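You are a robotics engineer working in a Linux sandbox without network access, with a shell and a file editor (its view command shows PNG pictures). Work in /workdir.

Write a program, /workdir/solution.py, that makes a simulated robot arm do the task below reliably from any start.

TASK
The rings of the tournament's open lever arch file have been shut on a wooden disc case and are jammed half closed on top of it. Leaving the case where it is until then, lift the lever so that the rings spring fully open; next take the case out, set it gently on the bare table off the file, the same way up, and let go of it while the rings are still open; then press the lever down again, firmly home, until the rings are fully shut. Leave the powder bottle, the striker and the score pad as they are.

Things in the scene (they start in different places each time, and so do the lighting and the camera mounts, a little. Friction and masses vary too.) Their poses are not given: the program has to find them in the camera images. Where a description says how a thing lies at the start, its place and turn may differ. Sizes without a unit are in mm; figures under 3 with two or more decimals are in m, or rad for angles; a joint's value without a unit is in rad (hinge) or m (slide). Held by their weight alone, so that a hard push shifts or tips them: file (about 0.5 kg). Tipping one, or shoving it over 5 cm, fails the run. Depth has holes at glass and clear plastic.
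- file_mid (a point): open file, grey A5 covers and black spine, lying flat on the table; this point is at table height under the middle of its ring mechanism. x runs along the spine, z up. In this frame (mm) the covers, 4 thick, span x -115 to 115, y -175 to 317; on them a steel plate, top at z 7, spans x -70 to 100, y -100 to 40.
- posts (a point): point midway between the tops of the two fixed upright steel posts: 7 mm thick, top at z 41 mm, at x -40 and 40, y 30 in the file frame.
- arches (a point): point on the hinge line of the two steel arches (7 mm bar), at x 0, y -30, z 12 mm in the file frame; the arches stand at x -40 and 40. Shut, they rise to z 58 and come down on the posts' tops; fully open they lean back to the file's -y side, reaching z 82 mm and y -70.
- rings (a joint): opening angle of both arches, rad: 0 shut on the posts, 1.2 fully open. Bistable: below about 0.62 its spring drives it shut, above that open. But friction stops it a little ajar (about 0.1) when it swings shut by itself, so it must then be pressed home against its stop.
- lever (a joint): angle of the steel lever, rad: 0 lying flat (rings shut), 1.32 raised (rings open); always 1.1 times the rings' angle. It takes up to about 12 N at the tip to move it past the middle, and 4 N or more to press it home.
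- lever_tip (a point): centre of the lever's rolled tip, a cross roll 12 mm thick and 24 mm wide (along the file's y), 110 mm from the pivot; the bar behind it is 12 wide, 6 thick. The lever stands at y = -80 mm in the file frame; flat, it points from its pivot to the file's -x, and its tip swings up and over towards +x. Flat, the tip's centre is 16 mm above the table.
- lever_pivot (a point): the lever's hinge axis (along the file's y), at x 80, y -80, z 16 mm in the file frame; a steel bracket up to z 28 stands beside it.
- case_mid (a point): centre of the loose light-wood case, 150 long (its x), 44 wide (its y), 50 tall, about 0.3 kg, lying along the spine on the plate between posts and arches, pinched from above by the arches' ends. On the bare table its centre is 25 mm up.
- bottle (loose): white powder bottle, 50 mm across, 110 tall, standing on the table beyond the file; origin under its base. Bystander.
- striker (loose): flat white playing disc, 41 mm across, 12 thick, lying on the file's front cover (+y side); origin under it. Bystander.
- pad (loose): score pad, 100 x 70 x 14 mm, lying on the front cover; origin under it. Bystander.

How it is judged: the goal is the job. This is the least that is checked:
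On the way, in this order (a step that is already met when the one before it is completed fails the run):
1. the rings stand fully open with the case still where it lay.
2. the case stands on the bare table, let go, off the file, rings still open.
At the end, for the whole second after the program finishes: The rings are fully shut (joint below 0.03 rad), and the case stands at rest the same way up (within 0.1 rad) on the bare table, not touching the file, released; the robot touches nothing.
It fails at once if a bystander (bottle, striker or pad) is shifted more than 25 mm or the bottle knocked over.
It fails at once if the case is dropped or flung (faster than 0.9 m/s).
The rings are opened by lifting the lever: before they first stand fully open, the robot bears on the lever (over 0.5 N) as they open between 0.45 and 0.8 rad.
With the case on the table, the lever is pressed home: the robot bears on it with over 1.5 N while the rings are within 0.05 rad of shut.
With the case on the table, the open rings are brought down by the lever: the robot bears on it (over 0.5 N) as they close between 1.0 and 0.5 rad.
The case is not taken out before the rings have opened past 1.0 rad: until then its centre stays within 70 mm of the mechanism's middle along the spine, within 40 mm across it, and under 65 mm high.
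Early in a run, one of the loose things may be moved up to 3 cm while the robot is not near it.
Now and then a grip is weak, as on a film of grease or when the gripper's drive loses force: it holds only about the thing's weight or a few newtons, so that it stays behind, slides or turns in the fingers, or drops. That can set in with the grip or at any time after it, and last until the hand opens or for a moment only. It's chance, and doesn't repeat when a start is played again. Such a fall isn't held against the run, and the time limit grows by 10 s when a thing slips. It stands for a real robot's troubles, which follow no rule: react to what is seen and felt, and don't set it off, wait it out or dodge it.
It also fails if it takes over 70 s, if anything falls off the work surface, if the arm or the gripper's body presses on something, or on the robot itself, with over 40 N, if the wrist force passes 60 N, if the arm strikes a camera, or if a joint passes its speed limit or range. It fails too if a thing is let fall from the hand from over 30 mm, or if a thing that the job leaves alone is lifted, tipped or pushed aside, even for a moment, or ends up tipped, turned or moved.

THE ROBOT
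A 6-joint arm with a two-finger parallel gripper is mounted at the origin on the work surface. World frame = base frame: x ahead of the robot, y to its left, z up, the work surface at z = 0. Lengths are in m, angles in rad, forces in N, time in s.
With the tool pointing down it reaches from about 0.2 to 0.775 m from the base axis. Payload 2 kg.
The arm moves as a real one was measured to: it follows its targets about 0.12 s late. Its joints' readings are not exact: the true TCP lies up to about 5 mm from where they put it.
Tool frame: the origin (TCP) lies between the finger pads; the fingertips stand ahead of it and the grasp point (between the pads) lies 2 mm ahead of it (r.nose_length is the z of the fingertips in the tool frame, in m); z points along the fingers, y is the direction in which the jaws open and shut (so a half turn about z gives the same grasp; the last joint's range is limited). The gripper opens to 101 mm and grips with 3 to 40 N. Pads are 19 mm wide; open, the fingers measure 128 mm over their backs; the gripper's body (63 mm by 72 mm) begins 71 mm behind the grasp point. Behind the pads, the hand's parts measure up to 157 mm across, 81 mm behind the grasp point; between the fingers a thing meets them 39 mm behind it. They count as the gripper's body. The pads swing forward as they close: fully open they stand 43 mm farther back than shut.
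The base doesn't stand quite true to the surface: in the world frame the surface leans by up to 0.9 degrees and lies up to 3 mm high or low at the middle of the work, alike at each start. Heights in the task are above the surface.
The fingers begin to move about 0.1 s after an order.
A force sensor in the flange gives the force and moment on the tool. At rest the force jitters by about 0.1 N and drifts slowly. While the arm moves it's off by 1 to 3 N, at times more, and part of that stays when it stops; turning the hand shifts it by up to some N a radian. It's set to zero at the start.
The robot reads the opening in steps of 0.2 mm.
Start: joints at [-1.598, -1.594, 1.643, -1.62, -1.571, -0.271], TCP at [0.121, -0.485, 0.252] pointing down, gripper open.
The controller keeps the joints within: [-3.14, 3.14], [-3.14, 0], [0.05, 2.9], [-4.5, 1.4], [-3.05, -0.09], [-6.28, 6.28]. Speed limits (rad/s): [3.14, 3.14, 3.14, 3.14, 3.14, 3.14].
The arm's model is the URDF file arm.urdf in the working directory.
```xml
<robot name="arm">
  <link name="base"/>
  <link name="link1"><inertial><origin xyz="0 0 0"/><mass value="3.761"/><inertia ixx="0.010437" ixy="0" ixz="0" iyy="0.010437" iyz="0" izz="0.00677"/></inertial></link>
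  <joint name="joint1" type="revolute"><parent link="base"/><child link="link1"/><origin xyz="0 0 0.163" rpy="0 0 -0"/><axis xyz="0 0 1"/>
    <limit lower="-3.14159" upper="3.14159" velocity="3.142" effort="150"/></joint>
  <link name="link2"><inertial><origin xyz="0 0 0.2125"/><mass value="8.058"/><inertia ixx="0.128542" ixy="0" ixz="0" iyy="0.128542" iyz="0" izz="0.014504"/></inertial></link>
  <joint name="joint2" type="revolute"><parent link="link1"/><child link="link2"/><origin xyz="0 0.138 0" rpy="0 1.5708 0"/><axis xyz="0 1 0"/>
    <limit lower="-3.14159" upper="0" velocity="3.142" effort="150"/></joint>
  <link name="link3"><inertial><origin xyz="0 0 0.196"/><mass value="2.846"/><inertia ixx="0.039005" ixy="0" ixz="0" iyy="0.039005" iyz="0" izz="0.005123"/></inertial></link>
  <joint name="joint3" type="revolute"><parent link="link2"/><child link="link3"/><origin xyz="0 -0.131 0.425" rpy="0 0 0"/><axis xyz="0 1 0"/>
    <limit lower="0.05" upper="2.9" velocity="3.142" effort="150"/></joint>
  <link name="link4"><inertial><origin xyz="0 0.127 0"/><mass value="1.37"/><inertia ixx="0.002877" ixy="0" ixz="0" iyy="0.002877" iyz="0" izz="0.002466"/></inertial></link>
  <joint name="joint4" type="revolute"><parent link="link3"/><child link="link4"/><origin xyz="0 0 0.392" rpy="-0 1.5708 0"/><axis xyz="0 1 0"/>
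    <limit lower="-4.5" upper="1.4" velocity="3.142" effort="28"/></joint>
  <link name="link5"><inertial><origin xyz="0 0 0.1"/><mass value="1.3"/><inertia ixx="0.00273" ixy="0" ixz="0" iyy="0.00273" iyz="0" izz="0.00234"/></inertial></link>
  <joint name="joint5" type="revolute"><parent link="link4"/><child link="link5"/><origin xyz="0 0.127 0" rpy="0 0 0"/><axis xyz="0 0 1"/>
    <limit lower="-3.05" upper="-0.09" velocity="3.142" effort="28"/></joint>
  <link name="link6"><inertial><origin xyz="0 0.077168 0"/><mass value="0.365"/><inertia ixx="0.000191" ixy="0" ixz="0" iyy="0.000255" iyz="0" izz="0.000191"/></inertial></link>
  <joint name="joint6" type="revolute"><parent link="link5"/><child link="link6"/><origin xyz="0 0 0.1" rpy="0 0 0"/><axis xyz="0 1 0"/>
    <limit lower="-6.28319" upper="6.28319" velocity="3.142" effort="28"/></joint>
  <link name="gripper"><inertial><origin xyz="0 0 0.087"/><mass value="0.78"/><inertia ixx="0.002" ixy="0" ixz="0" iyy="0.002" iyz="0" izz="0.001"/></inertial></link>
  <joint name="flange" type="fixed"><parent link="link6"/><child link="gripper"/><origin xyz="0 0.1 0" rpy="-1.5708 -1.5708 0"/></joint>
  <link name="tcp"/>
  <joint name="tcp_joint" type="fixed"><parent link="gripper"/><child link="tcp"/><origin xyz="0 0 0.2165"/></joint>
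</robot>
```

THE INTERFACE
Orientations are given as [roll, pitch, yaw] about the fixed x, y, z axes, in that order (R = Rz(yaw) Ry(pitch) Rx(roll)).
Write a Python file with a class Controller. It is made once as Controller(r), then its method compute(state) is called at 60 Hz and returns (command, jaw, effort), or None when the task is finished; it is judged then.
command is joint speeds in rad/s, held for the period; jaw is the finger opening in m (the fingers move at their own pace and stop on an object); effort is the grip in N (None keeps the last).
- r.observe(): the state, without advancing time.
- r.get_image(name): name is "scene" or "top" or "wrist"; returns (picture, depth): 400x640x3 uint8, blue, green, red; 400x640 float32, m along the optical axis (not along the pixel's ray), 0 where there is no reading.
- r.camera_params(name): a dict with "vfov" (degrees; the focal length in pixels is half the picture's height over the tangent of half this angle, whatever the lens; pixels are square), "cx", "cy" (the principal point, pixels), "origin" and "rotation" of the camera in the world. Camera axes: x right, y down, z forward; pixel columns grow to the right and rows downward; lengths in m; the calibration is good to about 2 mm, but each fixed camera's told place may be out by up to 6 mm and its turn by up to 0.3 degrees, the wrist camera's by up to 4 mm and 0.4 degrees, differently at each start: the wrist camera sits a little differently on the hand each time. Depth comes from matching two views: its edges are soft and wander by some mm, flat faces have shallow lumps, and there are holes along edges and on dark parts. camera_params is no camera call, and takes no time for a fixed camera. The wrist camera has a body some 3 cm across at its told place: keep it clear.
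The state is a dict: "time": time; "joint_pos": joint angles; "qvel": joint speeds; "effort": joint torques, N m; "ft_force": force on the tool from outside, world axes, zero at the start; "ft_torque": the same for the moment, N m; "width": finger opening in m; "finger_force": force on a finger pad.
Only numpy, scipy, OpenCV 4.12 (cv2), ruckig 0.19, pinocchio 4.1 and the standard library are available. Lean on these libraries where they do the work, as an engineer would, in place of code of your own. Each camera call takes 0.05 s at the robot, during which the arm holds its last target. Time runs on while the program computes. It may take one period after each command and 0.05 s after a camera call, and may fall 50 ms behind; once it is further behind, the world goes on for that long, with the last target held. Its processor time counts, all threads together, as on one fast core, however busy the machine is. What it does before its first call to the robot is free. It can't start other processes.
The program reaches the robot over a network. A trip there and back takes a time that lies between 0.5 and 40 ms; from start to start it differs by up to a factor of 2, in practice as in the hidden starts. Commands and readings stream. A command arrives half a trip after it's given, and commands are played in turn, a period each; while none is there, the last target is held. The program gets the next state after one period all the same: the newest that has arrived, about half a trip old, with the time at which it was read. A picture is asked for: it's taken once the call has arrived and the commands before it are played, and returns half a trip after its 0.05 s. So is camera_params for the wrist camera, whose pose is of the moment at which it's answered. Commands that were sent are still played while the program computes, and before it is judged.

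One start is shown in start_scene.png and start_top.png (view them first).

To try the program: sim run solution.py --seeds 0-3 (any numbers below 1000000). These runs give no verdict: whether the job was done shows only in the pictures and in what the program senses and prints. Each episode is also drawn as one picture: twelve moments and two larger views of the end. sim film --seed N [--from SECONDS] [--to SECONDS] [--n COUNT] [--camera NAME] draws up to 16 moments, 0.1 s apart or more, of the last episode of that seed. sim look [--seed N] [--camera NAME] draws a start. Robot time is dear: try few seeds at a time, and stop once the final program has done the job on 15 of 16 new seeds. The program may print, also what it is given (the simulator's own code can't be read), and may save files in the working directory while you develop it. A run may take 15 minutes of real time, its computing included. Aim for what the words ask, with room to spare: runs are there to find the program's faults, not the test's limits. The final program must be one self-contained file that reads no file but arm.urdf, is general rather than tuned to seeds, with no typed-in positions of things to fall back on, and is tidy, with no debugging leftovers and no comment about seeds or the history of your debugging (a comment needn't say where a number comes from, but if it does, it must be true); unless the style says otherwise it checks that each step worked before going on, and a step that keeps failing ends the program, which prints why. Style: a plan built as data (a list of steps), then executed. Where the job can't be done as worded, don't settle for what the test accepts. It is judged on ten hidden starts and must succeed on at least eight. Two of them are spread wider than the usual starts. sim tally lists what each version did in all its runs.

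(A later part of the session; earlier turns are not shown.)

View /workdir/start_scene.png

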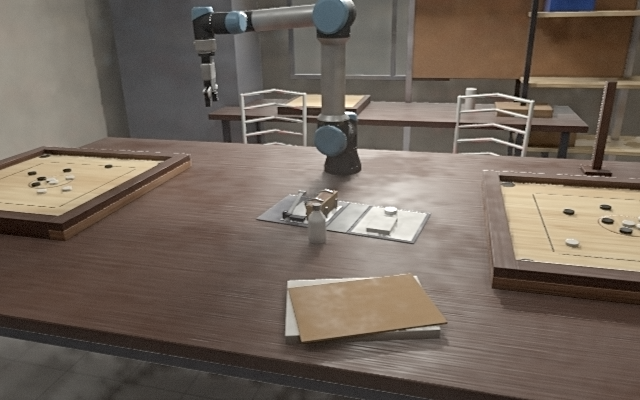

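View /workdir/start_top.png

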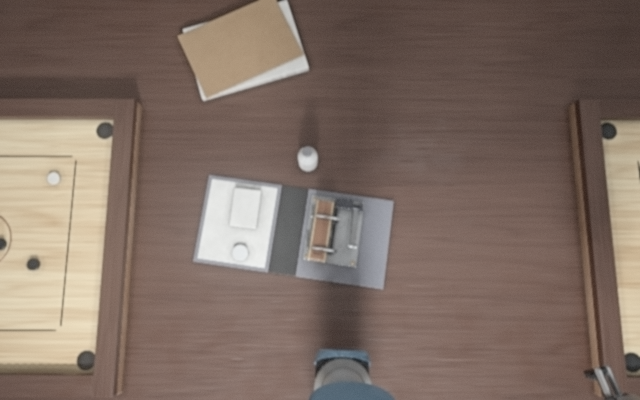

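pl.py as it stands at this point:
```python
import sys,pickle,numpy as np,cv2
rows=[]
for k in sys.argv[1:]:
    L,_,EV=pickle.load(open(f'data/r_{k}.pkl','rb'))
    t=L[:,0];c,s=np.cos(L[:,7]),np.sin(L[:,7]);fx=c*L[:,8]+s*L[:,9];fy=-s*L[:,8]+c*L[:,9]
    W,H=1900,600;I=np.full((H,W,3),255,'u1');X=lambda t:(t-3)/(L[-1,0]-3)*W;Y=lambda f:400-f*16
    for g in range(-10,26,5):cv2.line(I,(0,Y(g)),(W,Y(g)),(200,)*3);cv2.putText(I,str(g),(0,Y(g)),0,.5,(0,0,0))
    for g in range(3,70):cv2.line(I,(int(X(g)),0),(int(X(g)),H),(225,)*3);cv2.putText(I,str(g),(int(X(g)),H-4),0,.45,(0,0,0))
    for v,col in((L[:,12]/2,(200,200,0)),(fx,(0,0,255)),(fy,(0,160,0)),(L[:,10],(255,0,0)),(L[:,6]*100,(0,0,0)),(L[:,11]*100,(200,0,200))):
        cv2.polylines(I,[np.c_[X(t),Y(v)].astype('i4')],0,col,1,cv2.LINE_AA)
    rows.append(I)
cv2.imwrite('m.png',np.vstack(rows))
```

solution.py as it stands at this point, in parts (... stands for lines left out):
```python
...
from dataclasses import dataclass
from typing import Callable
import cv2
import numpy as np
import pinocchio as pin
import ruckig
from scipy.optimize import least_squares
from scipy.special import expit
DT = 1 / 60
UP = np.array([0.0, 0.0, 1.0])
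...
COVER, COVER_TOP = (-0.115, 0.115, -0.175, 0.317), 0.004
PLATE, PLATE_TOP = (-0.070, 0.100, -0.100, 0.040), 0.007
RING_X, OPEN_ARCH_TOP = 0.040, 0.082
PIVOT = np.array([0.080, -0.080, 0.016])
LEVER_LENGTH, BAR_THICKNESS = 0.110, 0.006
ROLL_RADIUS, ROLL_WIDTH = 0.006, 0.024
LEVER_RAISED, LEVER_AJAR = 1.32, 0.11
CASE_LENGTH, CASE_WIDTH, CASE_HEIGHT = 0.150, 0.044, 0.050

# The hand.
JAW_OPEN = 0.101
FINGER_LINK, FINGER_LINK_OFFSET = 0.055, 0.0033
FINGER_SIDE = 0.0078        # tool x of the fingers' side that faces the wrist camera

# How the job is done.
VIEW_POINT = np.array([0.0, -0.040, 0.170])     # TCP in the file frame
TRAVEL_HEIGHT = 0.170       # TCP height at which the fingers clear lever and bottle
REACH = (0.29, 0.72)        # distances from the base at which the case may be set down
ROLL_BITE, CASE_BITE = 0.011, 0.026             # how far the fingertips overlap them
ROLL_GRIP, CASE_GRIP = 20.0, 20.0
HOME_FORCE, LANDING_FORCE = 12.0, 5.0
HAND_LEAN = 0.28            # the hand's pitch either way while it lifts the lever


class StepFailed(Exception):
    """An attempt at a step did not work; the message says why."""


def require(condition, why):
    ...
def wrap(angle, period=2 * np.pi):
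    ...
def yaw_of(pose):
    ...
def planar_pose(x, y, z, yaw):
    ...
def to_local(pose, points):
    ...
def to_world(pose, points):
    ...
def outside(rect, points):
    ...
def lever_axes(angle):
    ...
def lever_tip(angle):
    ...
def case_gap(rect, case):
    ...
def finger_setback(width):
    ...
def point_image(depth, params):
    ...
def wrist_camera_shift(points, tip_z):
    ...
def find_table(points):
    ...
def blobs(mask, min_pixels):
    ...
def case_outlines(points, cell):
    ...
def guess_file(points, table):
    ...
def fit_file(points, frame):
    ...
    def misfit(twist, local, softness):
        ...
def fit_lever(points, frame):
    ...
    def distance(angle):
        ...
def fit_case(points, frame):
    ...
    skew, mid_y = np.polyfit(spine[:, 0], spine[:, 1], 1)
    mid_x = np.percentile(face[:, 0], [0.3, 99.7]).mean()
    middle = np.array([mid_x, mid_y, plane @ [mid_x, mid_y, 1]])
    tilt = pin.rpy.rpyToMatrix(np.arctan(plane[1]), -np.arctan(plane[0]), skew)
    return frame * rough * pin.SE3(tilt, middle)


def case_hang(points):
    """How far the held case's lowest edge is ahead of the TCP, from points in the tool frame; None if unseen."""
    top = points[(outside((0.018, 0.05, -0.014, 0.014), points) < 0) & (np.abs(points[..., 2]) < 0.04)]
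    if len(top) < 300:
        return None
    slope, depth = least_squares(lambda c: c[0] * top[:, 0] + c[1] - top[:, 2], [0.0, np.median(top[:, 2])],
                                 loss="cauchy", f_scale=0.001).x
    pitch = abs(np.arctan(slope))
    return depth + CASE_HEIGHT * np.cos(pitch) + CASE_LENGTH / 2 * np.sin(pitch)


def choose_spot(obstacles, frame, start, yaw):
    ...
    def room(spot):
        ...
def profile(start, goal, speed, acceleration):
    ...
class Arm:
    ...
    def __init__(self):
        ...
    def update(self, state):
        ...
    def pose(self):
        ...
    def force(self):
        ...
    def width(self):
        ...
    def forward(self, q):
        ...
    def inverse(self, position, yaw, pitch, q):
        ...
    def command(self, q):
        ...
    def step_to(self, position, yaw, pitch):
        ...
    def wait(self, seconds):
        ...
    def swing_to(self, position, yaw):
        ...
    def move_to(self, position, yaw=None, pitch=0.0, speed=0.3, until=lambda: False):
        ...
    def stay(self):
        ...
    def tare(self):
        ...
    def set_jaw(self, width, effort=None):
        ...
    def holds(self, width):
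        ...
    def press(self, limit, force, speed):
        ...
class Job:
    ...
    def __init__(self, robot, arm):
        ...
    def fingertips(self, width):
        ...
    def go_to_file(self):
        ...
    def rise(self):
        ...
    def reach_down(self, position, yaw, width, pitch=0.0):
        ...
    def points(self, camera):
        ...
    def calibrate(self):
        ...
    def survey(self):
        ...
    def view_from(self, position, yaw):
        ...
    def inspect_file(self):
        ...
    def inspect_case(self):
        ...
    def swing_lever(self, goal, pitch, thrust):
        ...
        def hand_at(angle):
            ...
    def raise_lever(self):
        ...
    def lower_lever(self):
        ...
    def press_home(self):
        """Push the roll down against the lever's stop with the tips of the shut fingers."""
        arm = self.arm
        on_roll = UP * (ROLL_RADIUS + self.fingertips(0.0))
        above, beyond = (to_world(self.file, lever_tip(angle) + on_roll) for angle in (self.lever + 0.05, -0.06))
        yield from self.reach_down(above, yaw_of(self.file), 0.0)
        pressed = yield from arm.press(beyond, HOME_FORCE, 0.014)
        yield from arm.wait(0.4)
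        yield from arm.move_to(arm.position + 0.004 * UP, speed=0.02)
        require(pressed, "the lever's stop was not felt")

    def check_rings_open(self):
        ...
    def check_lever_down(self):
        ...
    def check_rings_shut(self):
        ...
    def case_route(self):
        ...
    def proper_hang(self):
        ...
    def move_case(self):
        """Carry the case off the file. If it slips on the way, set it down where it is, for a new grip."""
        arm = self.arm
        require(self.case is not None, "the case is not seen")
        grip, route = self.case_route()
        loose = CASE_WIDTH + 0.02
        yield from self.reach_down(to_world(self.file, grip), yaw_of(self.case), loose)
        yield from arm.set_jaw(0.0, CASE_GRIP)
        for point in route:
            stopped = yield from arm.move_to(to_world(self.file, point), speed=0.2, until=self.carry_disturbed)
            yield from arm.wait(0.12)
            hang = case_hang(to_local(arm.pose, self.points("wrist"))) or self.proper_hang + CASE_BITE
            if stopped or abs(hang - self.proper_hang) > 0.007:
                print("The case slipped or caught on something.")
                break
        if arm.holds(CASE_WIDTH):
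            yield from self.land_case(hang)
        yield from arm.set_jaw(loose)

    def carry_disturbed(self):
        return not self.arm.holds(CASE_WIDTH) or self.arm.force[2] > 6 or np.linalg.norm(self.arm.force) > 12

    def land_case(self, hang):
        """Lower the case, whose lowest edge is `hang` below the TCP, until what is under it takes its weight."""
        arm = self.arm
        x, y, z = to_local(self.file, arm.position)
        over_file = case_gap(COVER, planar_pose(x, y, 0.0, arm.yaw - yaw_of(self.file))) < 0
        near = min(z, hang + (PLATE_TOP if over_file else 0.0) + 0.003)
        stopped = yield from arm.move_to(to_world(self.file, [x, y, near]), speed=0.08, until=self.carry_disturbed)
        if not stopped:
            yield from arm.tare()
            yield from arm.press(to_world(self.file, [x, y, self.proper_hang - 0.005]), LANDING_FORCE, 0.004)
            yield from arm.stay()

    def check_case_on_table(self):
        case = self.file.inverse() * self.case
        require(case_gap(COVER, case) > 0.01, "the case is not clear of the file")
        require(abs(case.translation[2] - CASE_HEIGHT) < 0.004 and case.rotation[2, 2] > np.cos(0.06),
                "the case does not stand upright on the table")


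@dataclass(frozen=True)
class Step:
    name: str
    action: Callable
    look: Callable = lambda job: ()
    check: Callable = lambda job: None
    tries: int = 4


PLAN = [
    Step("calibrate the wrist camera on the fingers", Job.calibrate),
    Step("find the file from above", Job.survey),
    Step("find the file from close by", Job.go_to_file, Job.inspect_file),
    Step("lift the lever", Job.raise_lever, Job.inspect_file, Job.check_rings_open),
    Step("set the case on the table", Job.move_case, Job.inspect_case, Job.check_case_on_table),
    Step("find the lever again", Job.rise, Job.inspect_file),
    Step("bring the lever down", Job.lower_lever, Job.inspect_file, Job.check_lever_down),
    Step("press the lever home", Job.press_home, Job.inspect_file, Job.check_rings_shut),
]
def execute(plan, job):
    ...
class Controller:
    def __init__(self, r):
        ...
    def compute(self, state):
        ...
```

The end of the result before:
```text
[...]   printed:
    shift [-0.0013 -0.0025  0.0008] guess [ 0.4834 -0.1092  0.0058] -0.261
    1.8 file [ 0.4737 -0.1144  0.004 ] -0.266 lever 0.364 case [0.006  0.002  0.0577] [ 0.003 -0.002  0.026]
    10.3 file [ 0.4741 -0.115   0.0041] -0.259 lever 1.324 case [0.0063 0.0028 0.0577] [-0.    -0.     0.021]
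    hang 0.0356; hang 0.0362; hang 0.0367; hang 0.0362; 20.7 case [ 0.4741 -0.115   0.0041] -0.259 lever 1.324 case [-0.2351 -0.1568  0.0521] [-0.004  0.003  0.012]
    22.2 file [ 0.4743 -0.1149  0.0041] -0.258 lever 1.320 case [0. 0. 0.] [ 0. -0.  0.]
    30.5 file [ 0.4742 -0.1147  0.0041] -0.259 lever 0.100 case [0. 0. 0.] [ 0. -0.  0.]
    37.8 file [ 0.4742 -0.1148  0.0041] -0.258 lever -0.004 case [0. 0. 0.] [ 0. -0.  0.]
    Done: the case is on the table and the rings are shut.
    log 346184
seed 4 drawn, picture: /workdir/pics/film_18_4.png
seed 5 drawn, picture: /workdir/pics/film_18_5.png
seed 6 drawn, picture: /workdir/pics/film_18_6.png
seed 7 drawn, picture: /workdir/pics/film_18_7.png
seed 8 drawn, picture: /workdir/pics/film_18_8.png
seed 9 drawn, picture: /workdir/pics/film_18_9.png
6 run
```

```bash
cd /workdir; python3 - <<'E'
s=open('solution.py').read()
a='abs(case.translation[2] - CASE_HEIGHT) < 0.004 and'
assert a in s
s=s.replace(a,'-0.003 < case.translation[2] - CASE_HEIGHT < 0.007 and').replace('FINGER_SIDE = 0.0078 ','FINGER_SIDE = 0.009  ')
open('solution.py','w').write(s)
E
cat > fault.py <<'E'
_C2=Controller
class Controller(_C2):
    def __init__(s,r):
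        super().__init__(r);s.n=0;s.t0=None
    def compute(s,st):
        o=super().compute(st)
        if o is None: return o
        if o[1]>0: s.t0=None
        elif s.t0 is None and st['finger_force']>5 and st['width']>.015: s.t0=st['time'];s.n+=1;s.w=st['width']
        if s.t0 is not None and s.n in FAULT:
            a,b,kind=FAULT[s.n]
            if a<st['time']-s.t0<b: return (o[0],s.w+.002,3) if kind=='open' else (o[0],0,3)
        return o
E
f(){ (cat solution.py; echo "SNAP=0;FAULT=$2"; cat tail.py fault.py) > dev.py; sim run dev.py --seeds $1; }
f 10 "{1:(.7,9,'weak'),3:(1.5,1.9,'open')}"
f 11 "{2:(1.9,2.3,'open'),4:(.8,9,'weak')}"
f 12 "{1:(1.0,1.15,'open'),2:(.5,9,'weak'),3:(.7,.9,'open')}"
```

```text
seed 10: ran (45.88 s, 0.47 s of it while the program computed)
  peaks (forces smoothed over 0.04 s; joint_speed as a share of its limit): {'wrist_N': 23.55, 'joint_speed': 0.41}
  printed:
    shift [ 0.0023  0.0018 -0.001 ] guess [0.5686 0.0624 0.0019] 0.223
    2.1 file [0.564  0.0599 0.0039] 0.216 lever 0.368 case [0.0094 0.0019 0.0577] [-0.003  0.002  0.015]
    10.6 file [0.5654 0.0601 0.0039] 0.225 lever 1.312 case [0.0086 0.0021 0.0576] [-0.003 -0.     0.004]
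    hang 0.0355; hang 0.0358; hang 0.0362; hang 0.0362; 21.1 case [0.5654 0.0601 0.0039] 0.225 lever 1.312 case [-0.2342  0.0031  0.0511] [-0.007  0.002 -0.   ]
    22.6 file [0.5656 0.0598 0.0039] 0.223 lever 1.316 case [0. 0. 0.] [ 0. -0.  0.]
    29.1 file [0.5652 0.06   0.0039] 0.223 lever 1.244 case [0. 0. 0.] [ 0. -0.  0.]
    Try 1 to bring the lever down failed: the lever is still up at 1.24 rad.
    37.2 file [0.5654 0.0598 0.0039] 0.224 lever 0.104 case [0. 0. 0.] [ 0. -0.  0.]
    44.4 file [0.5653 0.0597 0.0039] 0.226 lever 0.000 case [0. 0. 0.] [ 0. -0.  0.]
    Done: the case is on the table and the rings are shut.
    log 372579
seed 10 drawn, picture: /workdir/pics/film_19_10.png
1 run
seed 11: ran (51.42 s, 0.47 s of it while the program computed)
  peaks (forces smoothed over 0.04 s; joint_speed as a share of its limit): {'wrist_N': 35.52, 'joint_speed': 0.41}
  printed:
    shift [ 0.0028 -0.0019 -0.0006] guess [ 0.5452 -0.0526  0.0014] -0.275
    1.9 file [ 0.5422 -0.0543  0.005 ] -0.248 lever 0.368 case [-0.0081  0.0018  0.0575] [ 0.002 -0.    -0.015]
    10.4 file [ 0.5433 -0.0556  0.005 ] -0.238 lever 1.316 case [-0.0074  0.0025  0.0575] [-0.002  0.002 -0.012]
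    hang 0.036; hang 0.0363; hang 0.0704; The case slipped or caught on something.
    18.3 case [ 0.5433 -0.0556  0.005 ] -0.238 lever 1.316 case [-0.1379 -0.0002  0.0546] [-0.    -0.048 -0.002]
    Try 1 to set the case on the table failed: the case is not clear of the file.
    hang 0.0396; hang 0.04; 27.6 case [ 0.5433 -0.0556  0.005 ] -0.238 lever 1.316 case [-0.2273 -0.001   0.0511] [-0.002 -0.    -0.002]
    29.0 file [ 0.543  -0.0556  0.0051] -0.239 lever 1.320 case [0. 0. 0.] [ 0. -0.  0.]
    34.6 file [ 0.5418 -0.0553  0.005 ] -0.247 lever 1.240 case [0. 0. 0.] [ 0. -0.  0.]
    Try 1 to bring the lever down failed: the lever is still up at 1.24 rad.
    42.7 file [ 0.5414 -0.0553  0.005 ] -0.248 lever 0.100 case [0. 0. 0.] [ 0. -0.  0.]
    50.0 file [ 0.5416 -0.0553  0.005 ] -0.247 lever -0.004 case [0. 0. 0.] [ 0. -0.  0.]
    Done: the case is on the table and the rings are shut.
    log 342732
seed 11 drawn, picture: /workdir/pics/film_20_11.png
1 run
seed 12: ran (50.93 s, 0.45 s of it while the program computed)
  peaks (forces smoothed over 0.04 s; joint_speed as a share of its limit): {'wrist_N': 26.64, 'joint_speed': 0.41}
  printed:
    shift [-0.0017 -0.0005  0.0032] guess [0.506  0.1323 0.0008] 0.12
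    2.1 file [0.5005 0.1259 0.0032] 0.130 lever 0.368 case [-0.006   0.0019  0.0576] [0.01  0.001 0.012]
    10.6 file [0.5017 0.1257 0.0032] 0.136 lever 1.248 case [-0.0058  0.0023  0.0576] [-0.006  0.     0.01 ]
    Try 1 to lift the lever failed: the lever stands at only 1.25 rad.
    16.0 file [0.5023 0.1258 0.0032] 0.139 lever 1.320 case [-0.0057  0.0021  0.0575] [0.002 0.001 0.006]
    hang 0.046; The case slipped or caught on something.
    22.1 case [0.5023 0.1258 0.0032] 0.139 lever 1.320 case [-0.0061  0.0024  0.0608] [-0.187 -0.001 -0.002]
    Try 1 to set the case on the table failed: the case is not clear of the file.
    hang 0.0394; hang 0.0395; hang 0.0399; hang 0.0396; 32.6 case [0.5023 0.1258 0.0032] 0.139 lever 1.320 case [-0.235  -0.1368  0.0511] [ 0.004  0.002 -0.004]
    34.0 file [0.5024 0.1266 0.0032] 0.138 lever 1.320 case [0. 0. 0.] [ 0. -0.  0.]
    42.3 file [0.5025 0.1267 0.0032] 0.138 lever 0.104 case [0. 0. 0.] [ 0. -0.  0.]
    49.5 file [0.5026 0.1267 0.0032] 0.138 lever 0.000 case [0. 0. 0.] [ 0. -0.  0.]
    Done: the case is on the table and the rings are shut.
    log 355498
seed 12 drawn, picture: /workdir/pics/film_21_12.png
1 run
```

```bash
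cd /workdir; python3 pl.py 342732 355498
```

View /workdir/m.png

View /workdir/pics/film_20_11.png

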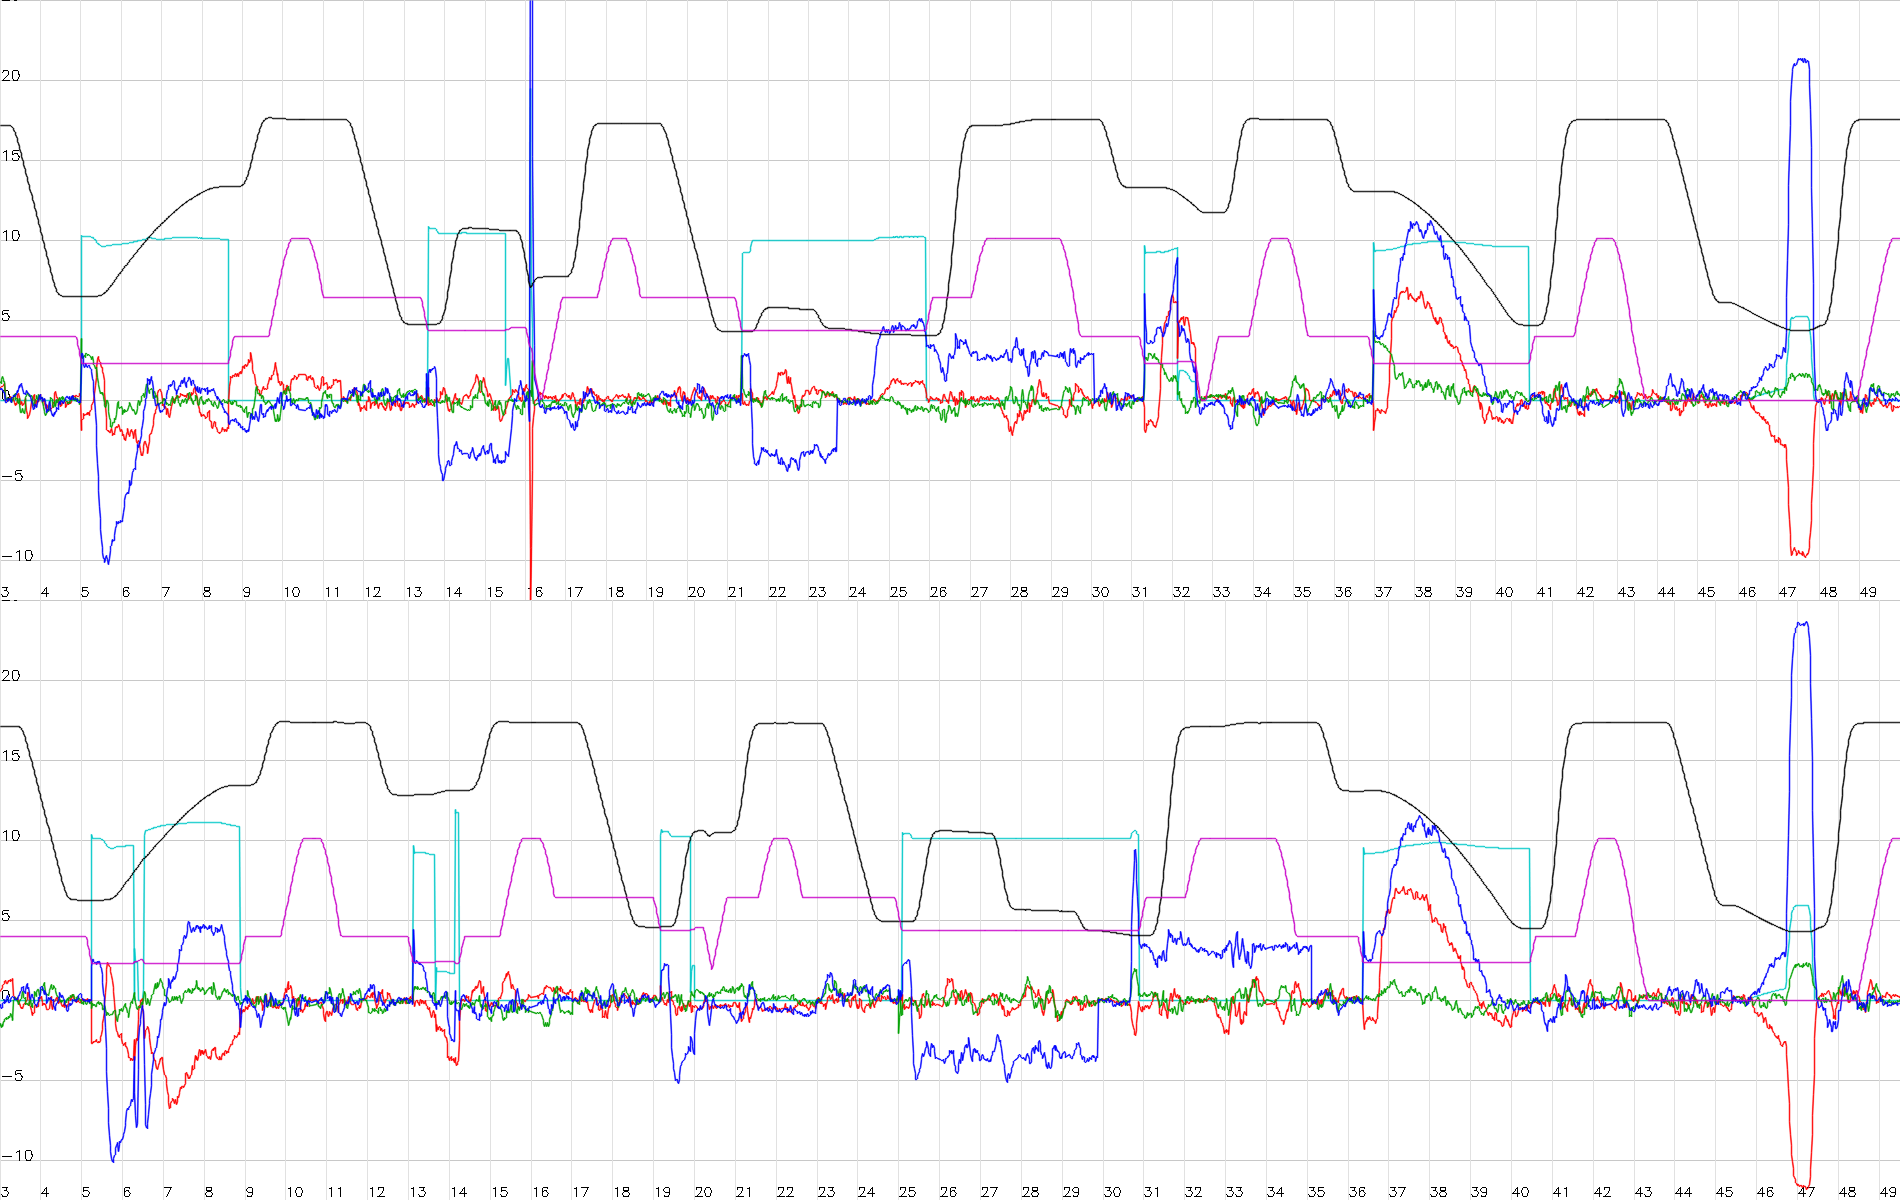

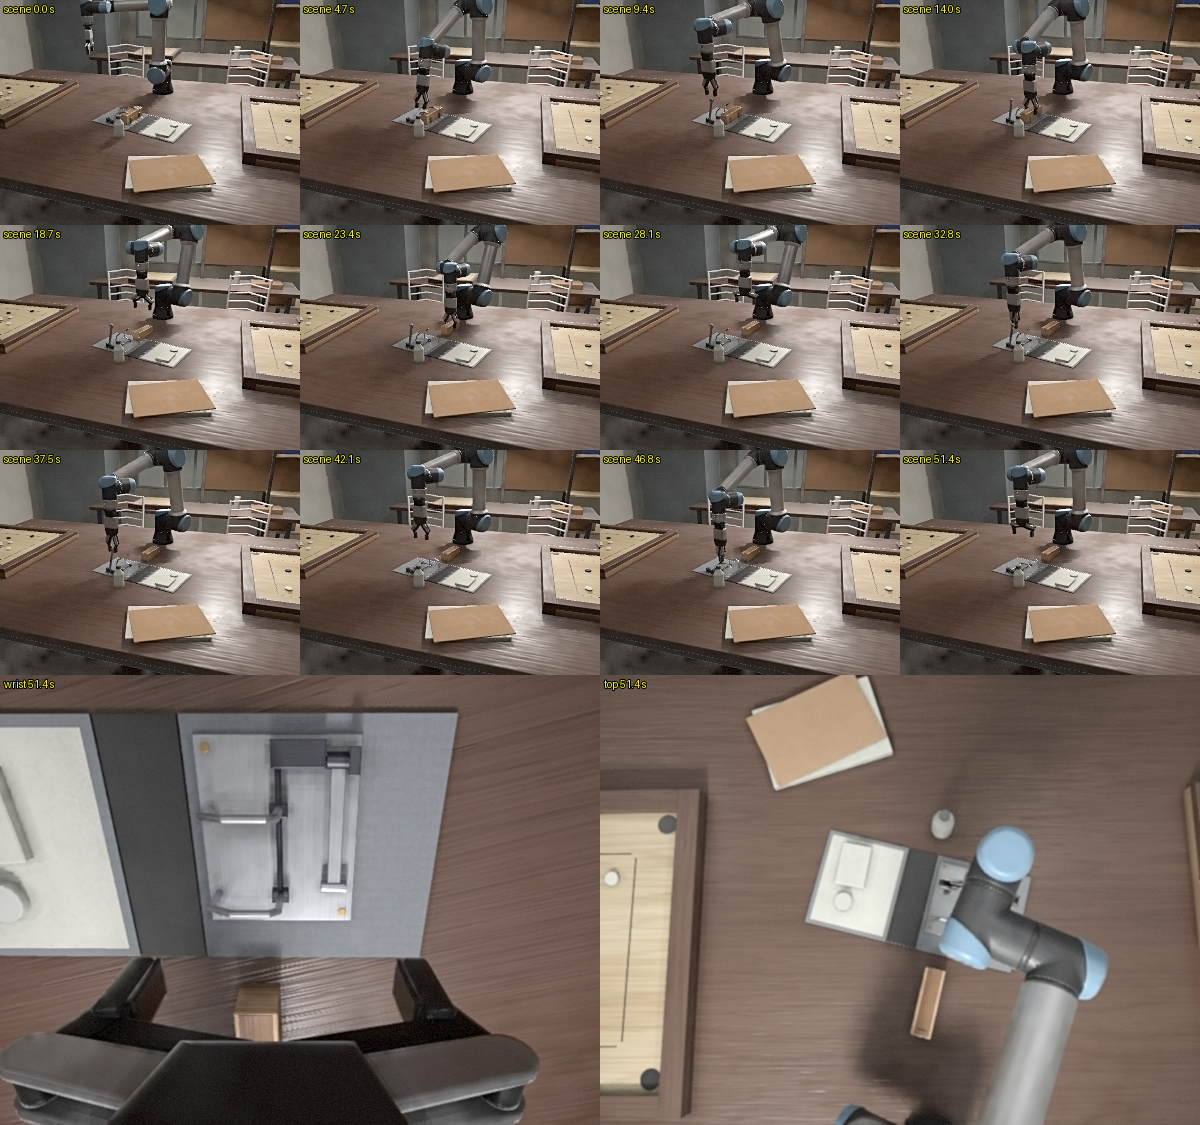

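```bash
cd /workdir; python3 - <<'E'
s=open('solution.py').read()
i=s.index("        for point in route:");j=s.index("    def land_case")
s=s[:i]+'''        hang = first_hang = self.measure_hang()
        for point in to_world(self.file, route):
            speed = LOWERING_SPEED if point[2] < arm.position[2] - 0.01 else 0.2
            stopped = yield from arm.move_to(point, speed=speed,
                                             until=lambda: self.lost_or_landed() or np.linalg.norm(arm.force) > 12)
            yield from arm.wait(0.12)
            hang = self.measure_hang()
            if stopped or hang - first_hang > 0.007:
                print("The case slipped or caught on something.")
                break
        if arm.holds(CASE_WIDTH):
            yield from self.land_case(hang)
        yield from arm.set_jaw(loose)

    def measure_hang(self):
        """How far the case's lowest edge is below the TCP; if unseen, as far as the fingers could still hold it."""
        return case_hang(to_local(self.arm.pose, self.points("wrist"))) or self.proper_hang + CASE_BITE

    def lost_or_landed(self):
        return not self.arm.holds(CASE_WIDTH) or self.arm.force[2] > 6

'''+s[j:]
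def rep(a,b):
    global s
    assert s.count(a)==1,a
    s=s.replace(a,b)
rep("speed=0.08, until=self.carry_disturbed)","speed=LOWERING_SPEED,\n                                         until=self.lost_or_landed)")
rep("HAND_LEAN = ","LOWERING_SPEED = 0.05       # with the case in hand\nHAND_LEAN = ")
rep("HOME_FORCE, 0.014","HOME_FORCE, 0.011")
open('solution.py','w').write(s)
E
(cat solution.py; echo "SNAP=0;FAULT={2:(2.55,2.7,'open')}"; cat tail.py fault.py) > dev.py; sim run dev.py --seeds 13; sim run solution.py --seeds 100-103
```

```text
seed 13: ran (63.68 s, 0.38 s of it while the program computed)
  peaks (forces smoothed over 0.04 s; joint_speed as a share of its limit): {'wrist_N': 19.81, 'joint_speed': 0.41}
  printed:
    shift [-0.0002 -0.0027  0.0013] guess [0.6092 0.1212 0.0123] -0.076
    2.1 file [0.6008 0.1156 0.0048] -0.068 lever 0.368 case [-0.0093  0.0023  0.0577] [-0.003 -0.    -0.02 ]
    10.7 file [0.6018 0.1151 0.0049] -0.062 lever 1.320 case [-0.0095  0.0023  0.0576] [ 0.004  0.001 -0.012]
    hang 0.0362; hang 0.0356; hang 0.0359; hang 0.0727; The case slipped or caught on something.
    19.1 case [0.6018 0.1151 0.0049] -0.062 lever 1.320 case [-0.1367  0.0012  0.0552] [ 0.001 -0.051  0.006]
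    Try 1 to set the case on the table failed: the case is not clear of the file.
    hang 0.0402; hang 0.0542; The case slipped or caught on something.
    36.5 case [0.6018 0.1151 0.0049] -0.062 lever 1.320 case [-0.1363  0.0009  0.0553] [-0.002 -0.051  0.011]
    Try 2 to set the case on the table failed: the case is not clear of the file.
    hang 0.0404; hang 0.0401; hang 0.0401; 44.9 case [0.6018 0.1151 0.0049] -0.062 lever 1.320 case [-0.225   0.0004  0.0522] [-0.001  0.001  0.014]
    46.3 file [0.6021 0.115  0.0049] -0.061 lever 1.320 case [0. 0. 0.] [ 0. -0.  0.]
    54.6 file [0.6017 0.115  0.0049] -0.061 lever 0.104 case [0. 0. 0.] [ 0. -0.  0.]
    62.3 file [0.602  0.115  0.0049] -0.060 lever 0.000 case [0. 0. 0.] [ 0. -0.  0.]
    Done: the case is on the table and the rings are shut.
    log 370089
seed 13 drawn, picture: /workdir/pics/film_22_13.png
1 run
seed 100: ran (40.21 s, 0.38 s of it while the program computed)
  peaks (forces smoothed over 0.04 s; joint_speed as a share of its limit): {'wrist_N': 23.29, 'joint_speed': 0.41}
  printed:
    Done: the case is on the table and the rings are shut.
seed 101: ran (40.45 s, 0.38 s of it while the program computed)
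  peaks (forces smoothed over 0.04 s; joint_speed as a share of its limit): {'wrist_N': 20.85, 'joint_speed': 0.41}
  printed:
    Done: the case is on the table and the rings are shut.
seed 102: ran (39.99 s, 0.38 s of it while the program computed)
  peaks (forces smoothed over 0.04 s; joint_speed as a share of its limit): {'wrist_N': 23.2, 'joint_speed': 0.41}
  printed:
    Done: the case is on the table and the rings are shut.
seed 103: ran (42.72 s, 0.38 s of it while the program computed)
  peaks (forces smoothed over 0.04 s; joint_speed as a share of its limit): {'wrist_N': 21.46, 'joint_speed': 0.52}
  printed:
    Done: the case is on the table and the rings are shut.
seed 100 drawn, picture: /workdir/pics/film_26_100.png
seed 101 drawn, picture: /workdir/pics/film_26_101.png
seed 102 drawn, picture: /workdir/pics/film_26_102.png
seed 103 drawn, picture: /workdir/pics/film_26_103.png
4 run
```

```bash
cd /workdir; python3 pl.py 370089; sim film --seed 13 --from 22 --to 35 --n 12 --camera wrist; cp $(ls -t pics/part* | head -1) p.png
```

View /workdir/m.png

View /workdir/p.png

```text
picture: /workdir/pics/part_3_13.png
```

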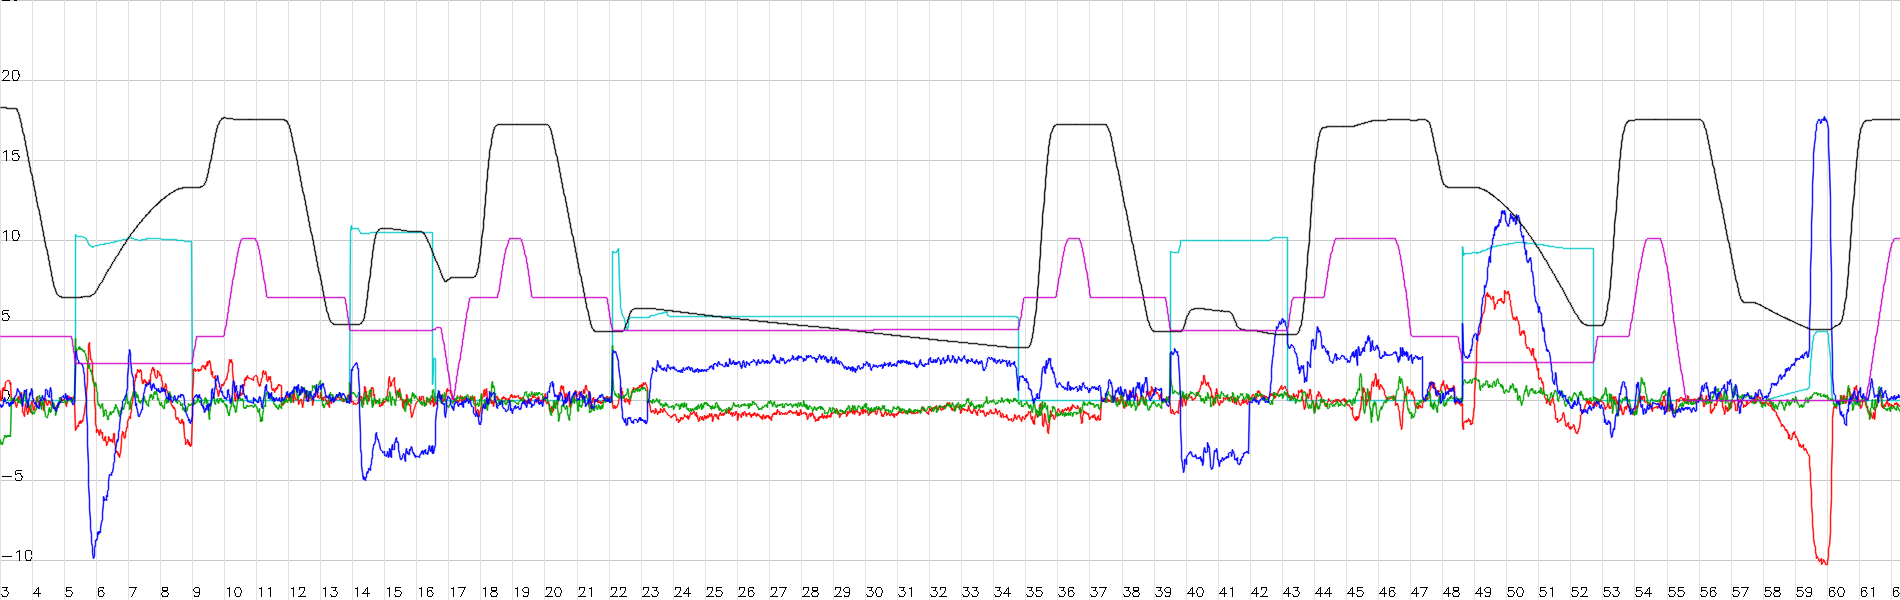

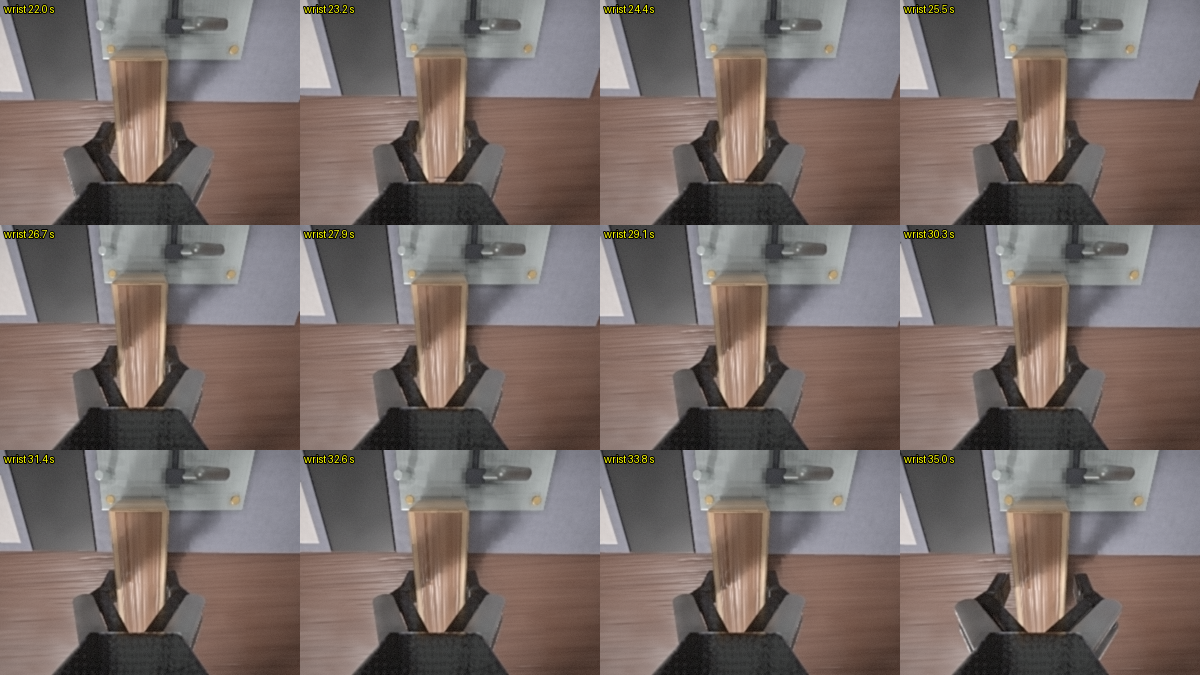

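```bash
cd /workdir; python3 - <<'E'
s=open('solution.py').read()
def rep(a,b):
    global s
    assert s.count(a)==1,a
    s=s.replace(a,b)
rep('''def case_hang(points):
    """How far the held case's lowest edge is ahead of the TCP, from points in the tool frame; None if unseen."""
''','''@dataclass(frozen=True)
class Hang:
    """How far the held case's underside is below the TCP: at its middle, and at its lowest edge."""
    middle: float
    lowest: float


def case_hang(points):
    """The Hang of the case, from points in the tool frame; None if it is not seen in the hand."""
''')
rep("return depth + CASE_HEIGHT * np.cos(pitch) + CASE_LENGTH / 2 * np.sin(pitch)","return Hang(depth + CASE_HEIGHT, depth + CASE_HEIGHT * np.cos(pitch) + CASE_LENGTH / 2 * np.sin(pitch))")
rep("hang - first_hang > 0.007","hang.lowest - first_hang.lowest > 0.007")
i=s.index("    def measure_hang");j=s.index("    def lost_or_landed")
s=s[:i]+'''    def measure_hang(self):
        """If the case is not seen, it may hang anywhere from properly to by the fingertips."""
        return (case_hang(to_local(self.arm.pose, self.points("wrist")))
                or Hang(self.proper_hang, self.proper_hang + CASE_BITE))

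'''+s[j:]
rep("Lower the case, whose lowest edge is `hang` below the TCP, until what is under it takes its weight.","Lower the case until it is felt to stand or, if it slides in the fingers, until it must be down.")
rep("near = min(z, hang + (","near = min(z, hang.lowest + (")
rep('''            yield from arm.press(to_world(self.file, [x, y, self.proper_hang - 0.005]), LANDING_FORCE, 0.004)
''','''            down = min(near, hang.middle) - 0.005
            yield from arm.press(to_world(self.file, [x, y, down]), LANDING_FORCE, max(0.004, (near - down) / 3))
''')
open('solution.py','w').write(s)
E
sed -i 's/round(h,4)/(round(h.middle,4),round(h.lowest,4))/' tail.py
sim run solution.py --seeds 200-207
```

```text
seed 200: ran (40.23 s, 0.42 s of it while the program computed)
  peaks (forces smoothed over 0.04 s; joint_speed as a share of its limit): {'wrist_N': 24.42, 'joint_speed': 0.41}
  printed:
    Done: the case is on the table and the rings are shut.
seed 201: ran (40.42 s, 0.38 s of it while the program computed)
  peaks (forces smoothed over 0.04 s; joint_speed as a share of its limit): {'wrist_N': 19.19, 'joint_speed': 0.41}
  printed:
    Done: the case is on the table and the rings are shut.
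seed 202: ran (40.5 s, 0.33 s of it while the program computed)
  peaks (forces smoothed over 0.04 s; joint_speed as a share of its limit): {'wrist_N': 17.66, 'joint_speed': 0.41}
  printed:
    Done: the case is on the table and the rings are shut.
seed 203: ran (40.35 s, 0.37 s of it while the program computed)
  peaks (forces smoothed over 0.04 s; joint_speed as a share of its limit): {'wrist_N': 19.13, 'joint_speed': 0.41}
  printed:
    Done: the case is on the table and the rings are shut.
seed 204: ran (41.32 s, 0.38 s of it while the program computed)
  peaks (forces smoothed over 0.04 s; joint_speed as a share of its limit): {'wrist_N': 23.66, 'joint_speed': 0.41}
  printed:
    Done: the case is on the table and the rings are shut.
seed 205: ran (1.62 s)
  peaks (forces smoothed over 0.04 s; joint_speed as a share of its limit): {'wrist_N': 0.04, 'joint_speed': 0.0}
  printed:
    Try 1 to find the file from above failed: no case with a lever beside it is seen from above.
    Try 2 to find the file from above failed: no case with a lever beside it is seen from above.
    Try 3 to find the file from above failed: no case with a lever beside it is seen from above.
    Try 4 to find the file from above failed: no case with a lever beside it is seen from above.
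    Giving up: could not find the file from above.
seed 206: ran (42.49 s, 0.38 s of it while the program computed)
  peaks (forces smoothed over 0.04 s; joint_speed as a share of its limit): {'wrist_N': 22.88, 'joint_speed': 0.44}
  printed:
    Done: the case is on the table and the rings are shut.
seed 207: ran (40.88 s, 0.38 s of it while the program computed)
  peaks (forces smoothed over 0.04 s; joint_speed as a share of its limit): {'wrist_N': 23.85, 'joint_speed': 0.41}
  printed:
    Done: the case is on the table and the rings are shut.
seed 200 drawn, picture: /workdir/pics/film_34_200.png
seed 201 drawn, picture: /workdir/pics/film_34_201.png
seed 202 drawn, picture: /workdir/pics/film_34_202.png
seed 203 drawn, picture: /workdir/pics/film_34_203.png
seed 204 drawn, picture: /workdir/pics/film_34_204.png
seed 205 drawn, picture: /workdir/pics/film_34_205.png
seed 206 drawn, picture: /workdir/pics/film_34_206.png
seed 207 drawn, picture: /workdir/pics/film_34_207.png
8 run
```

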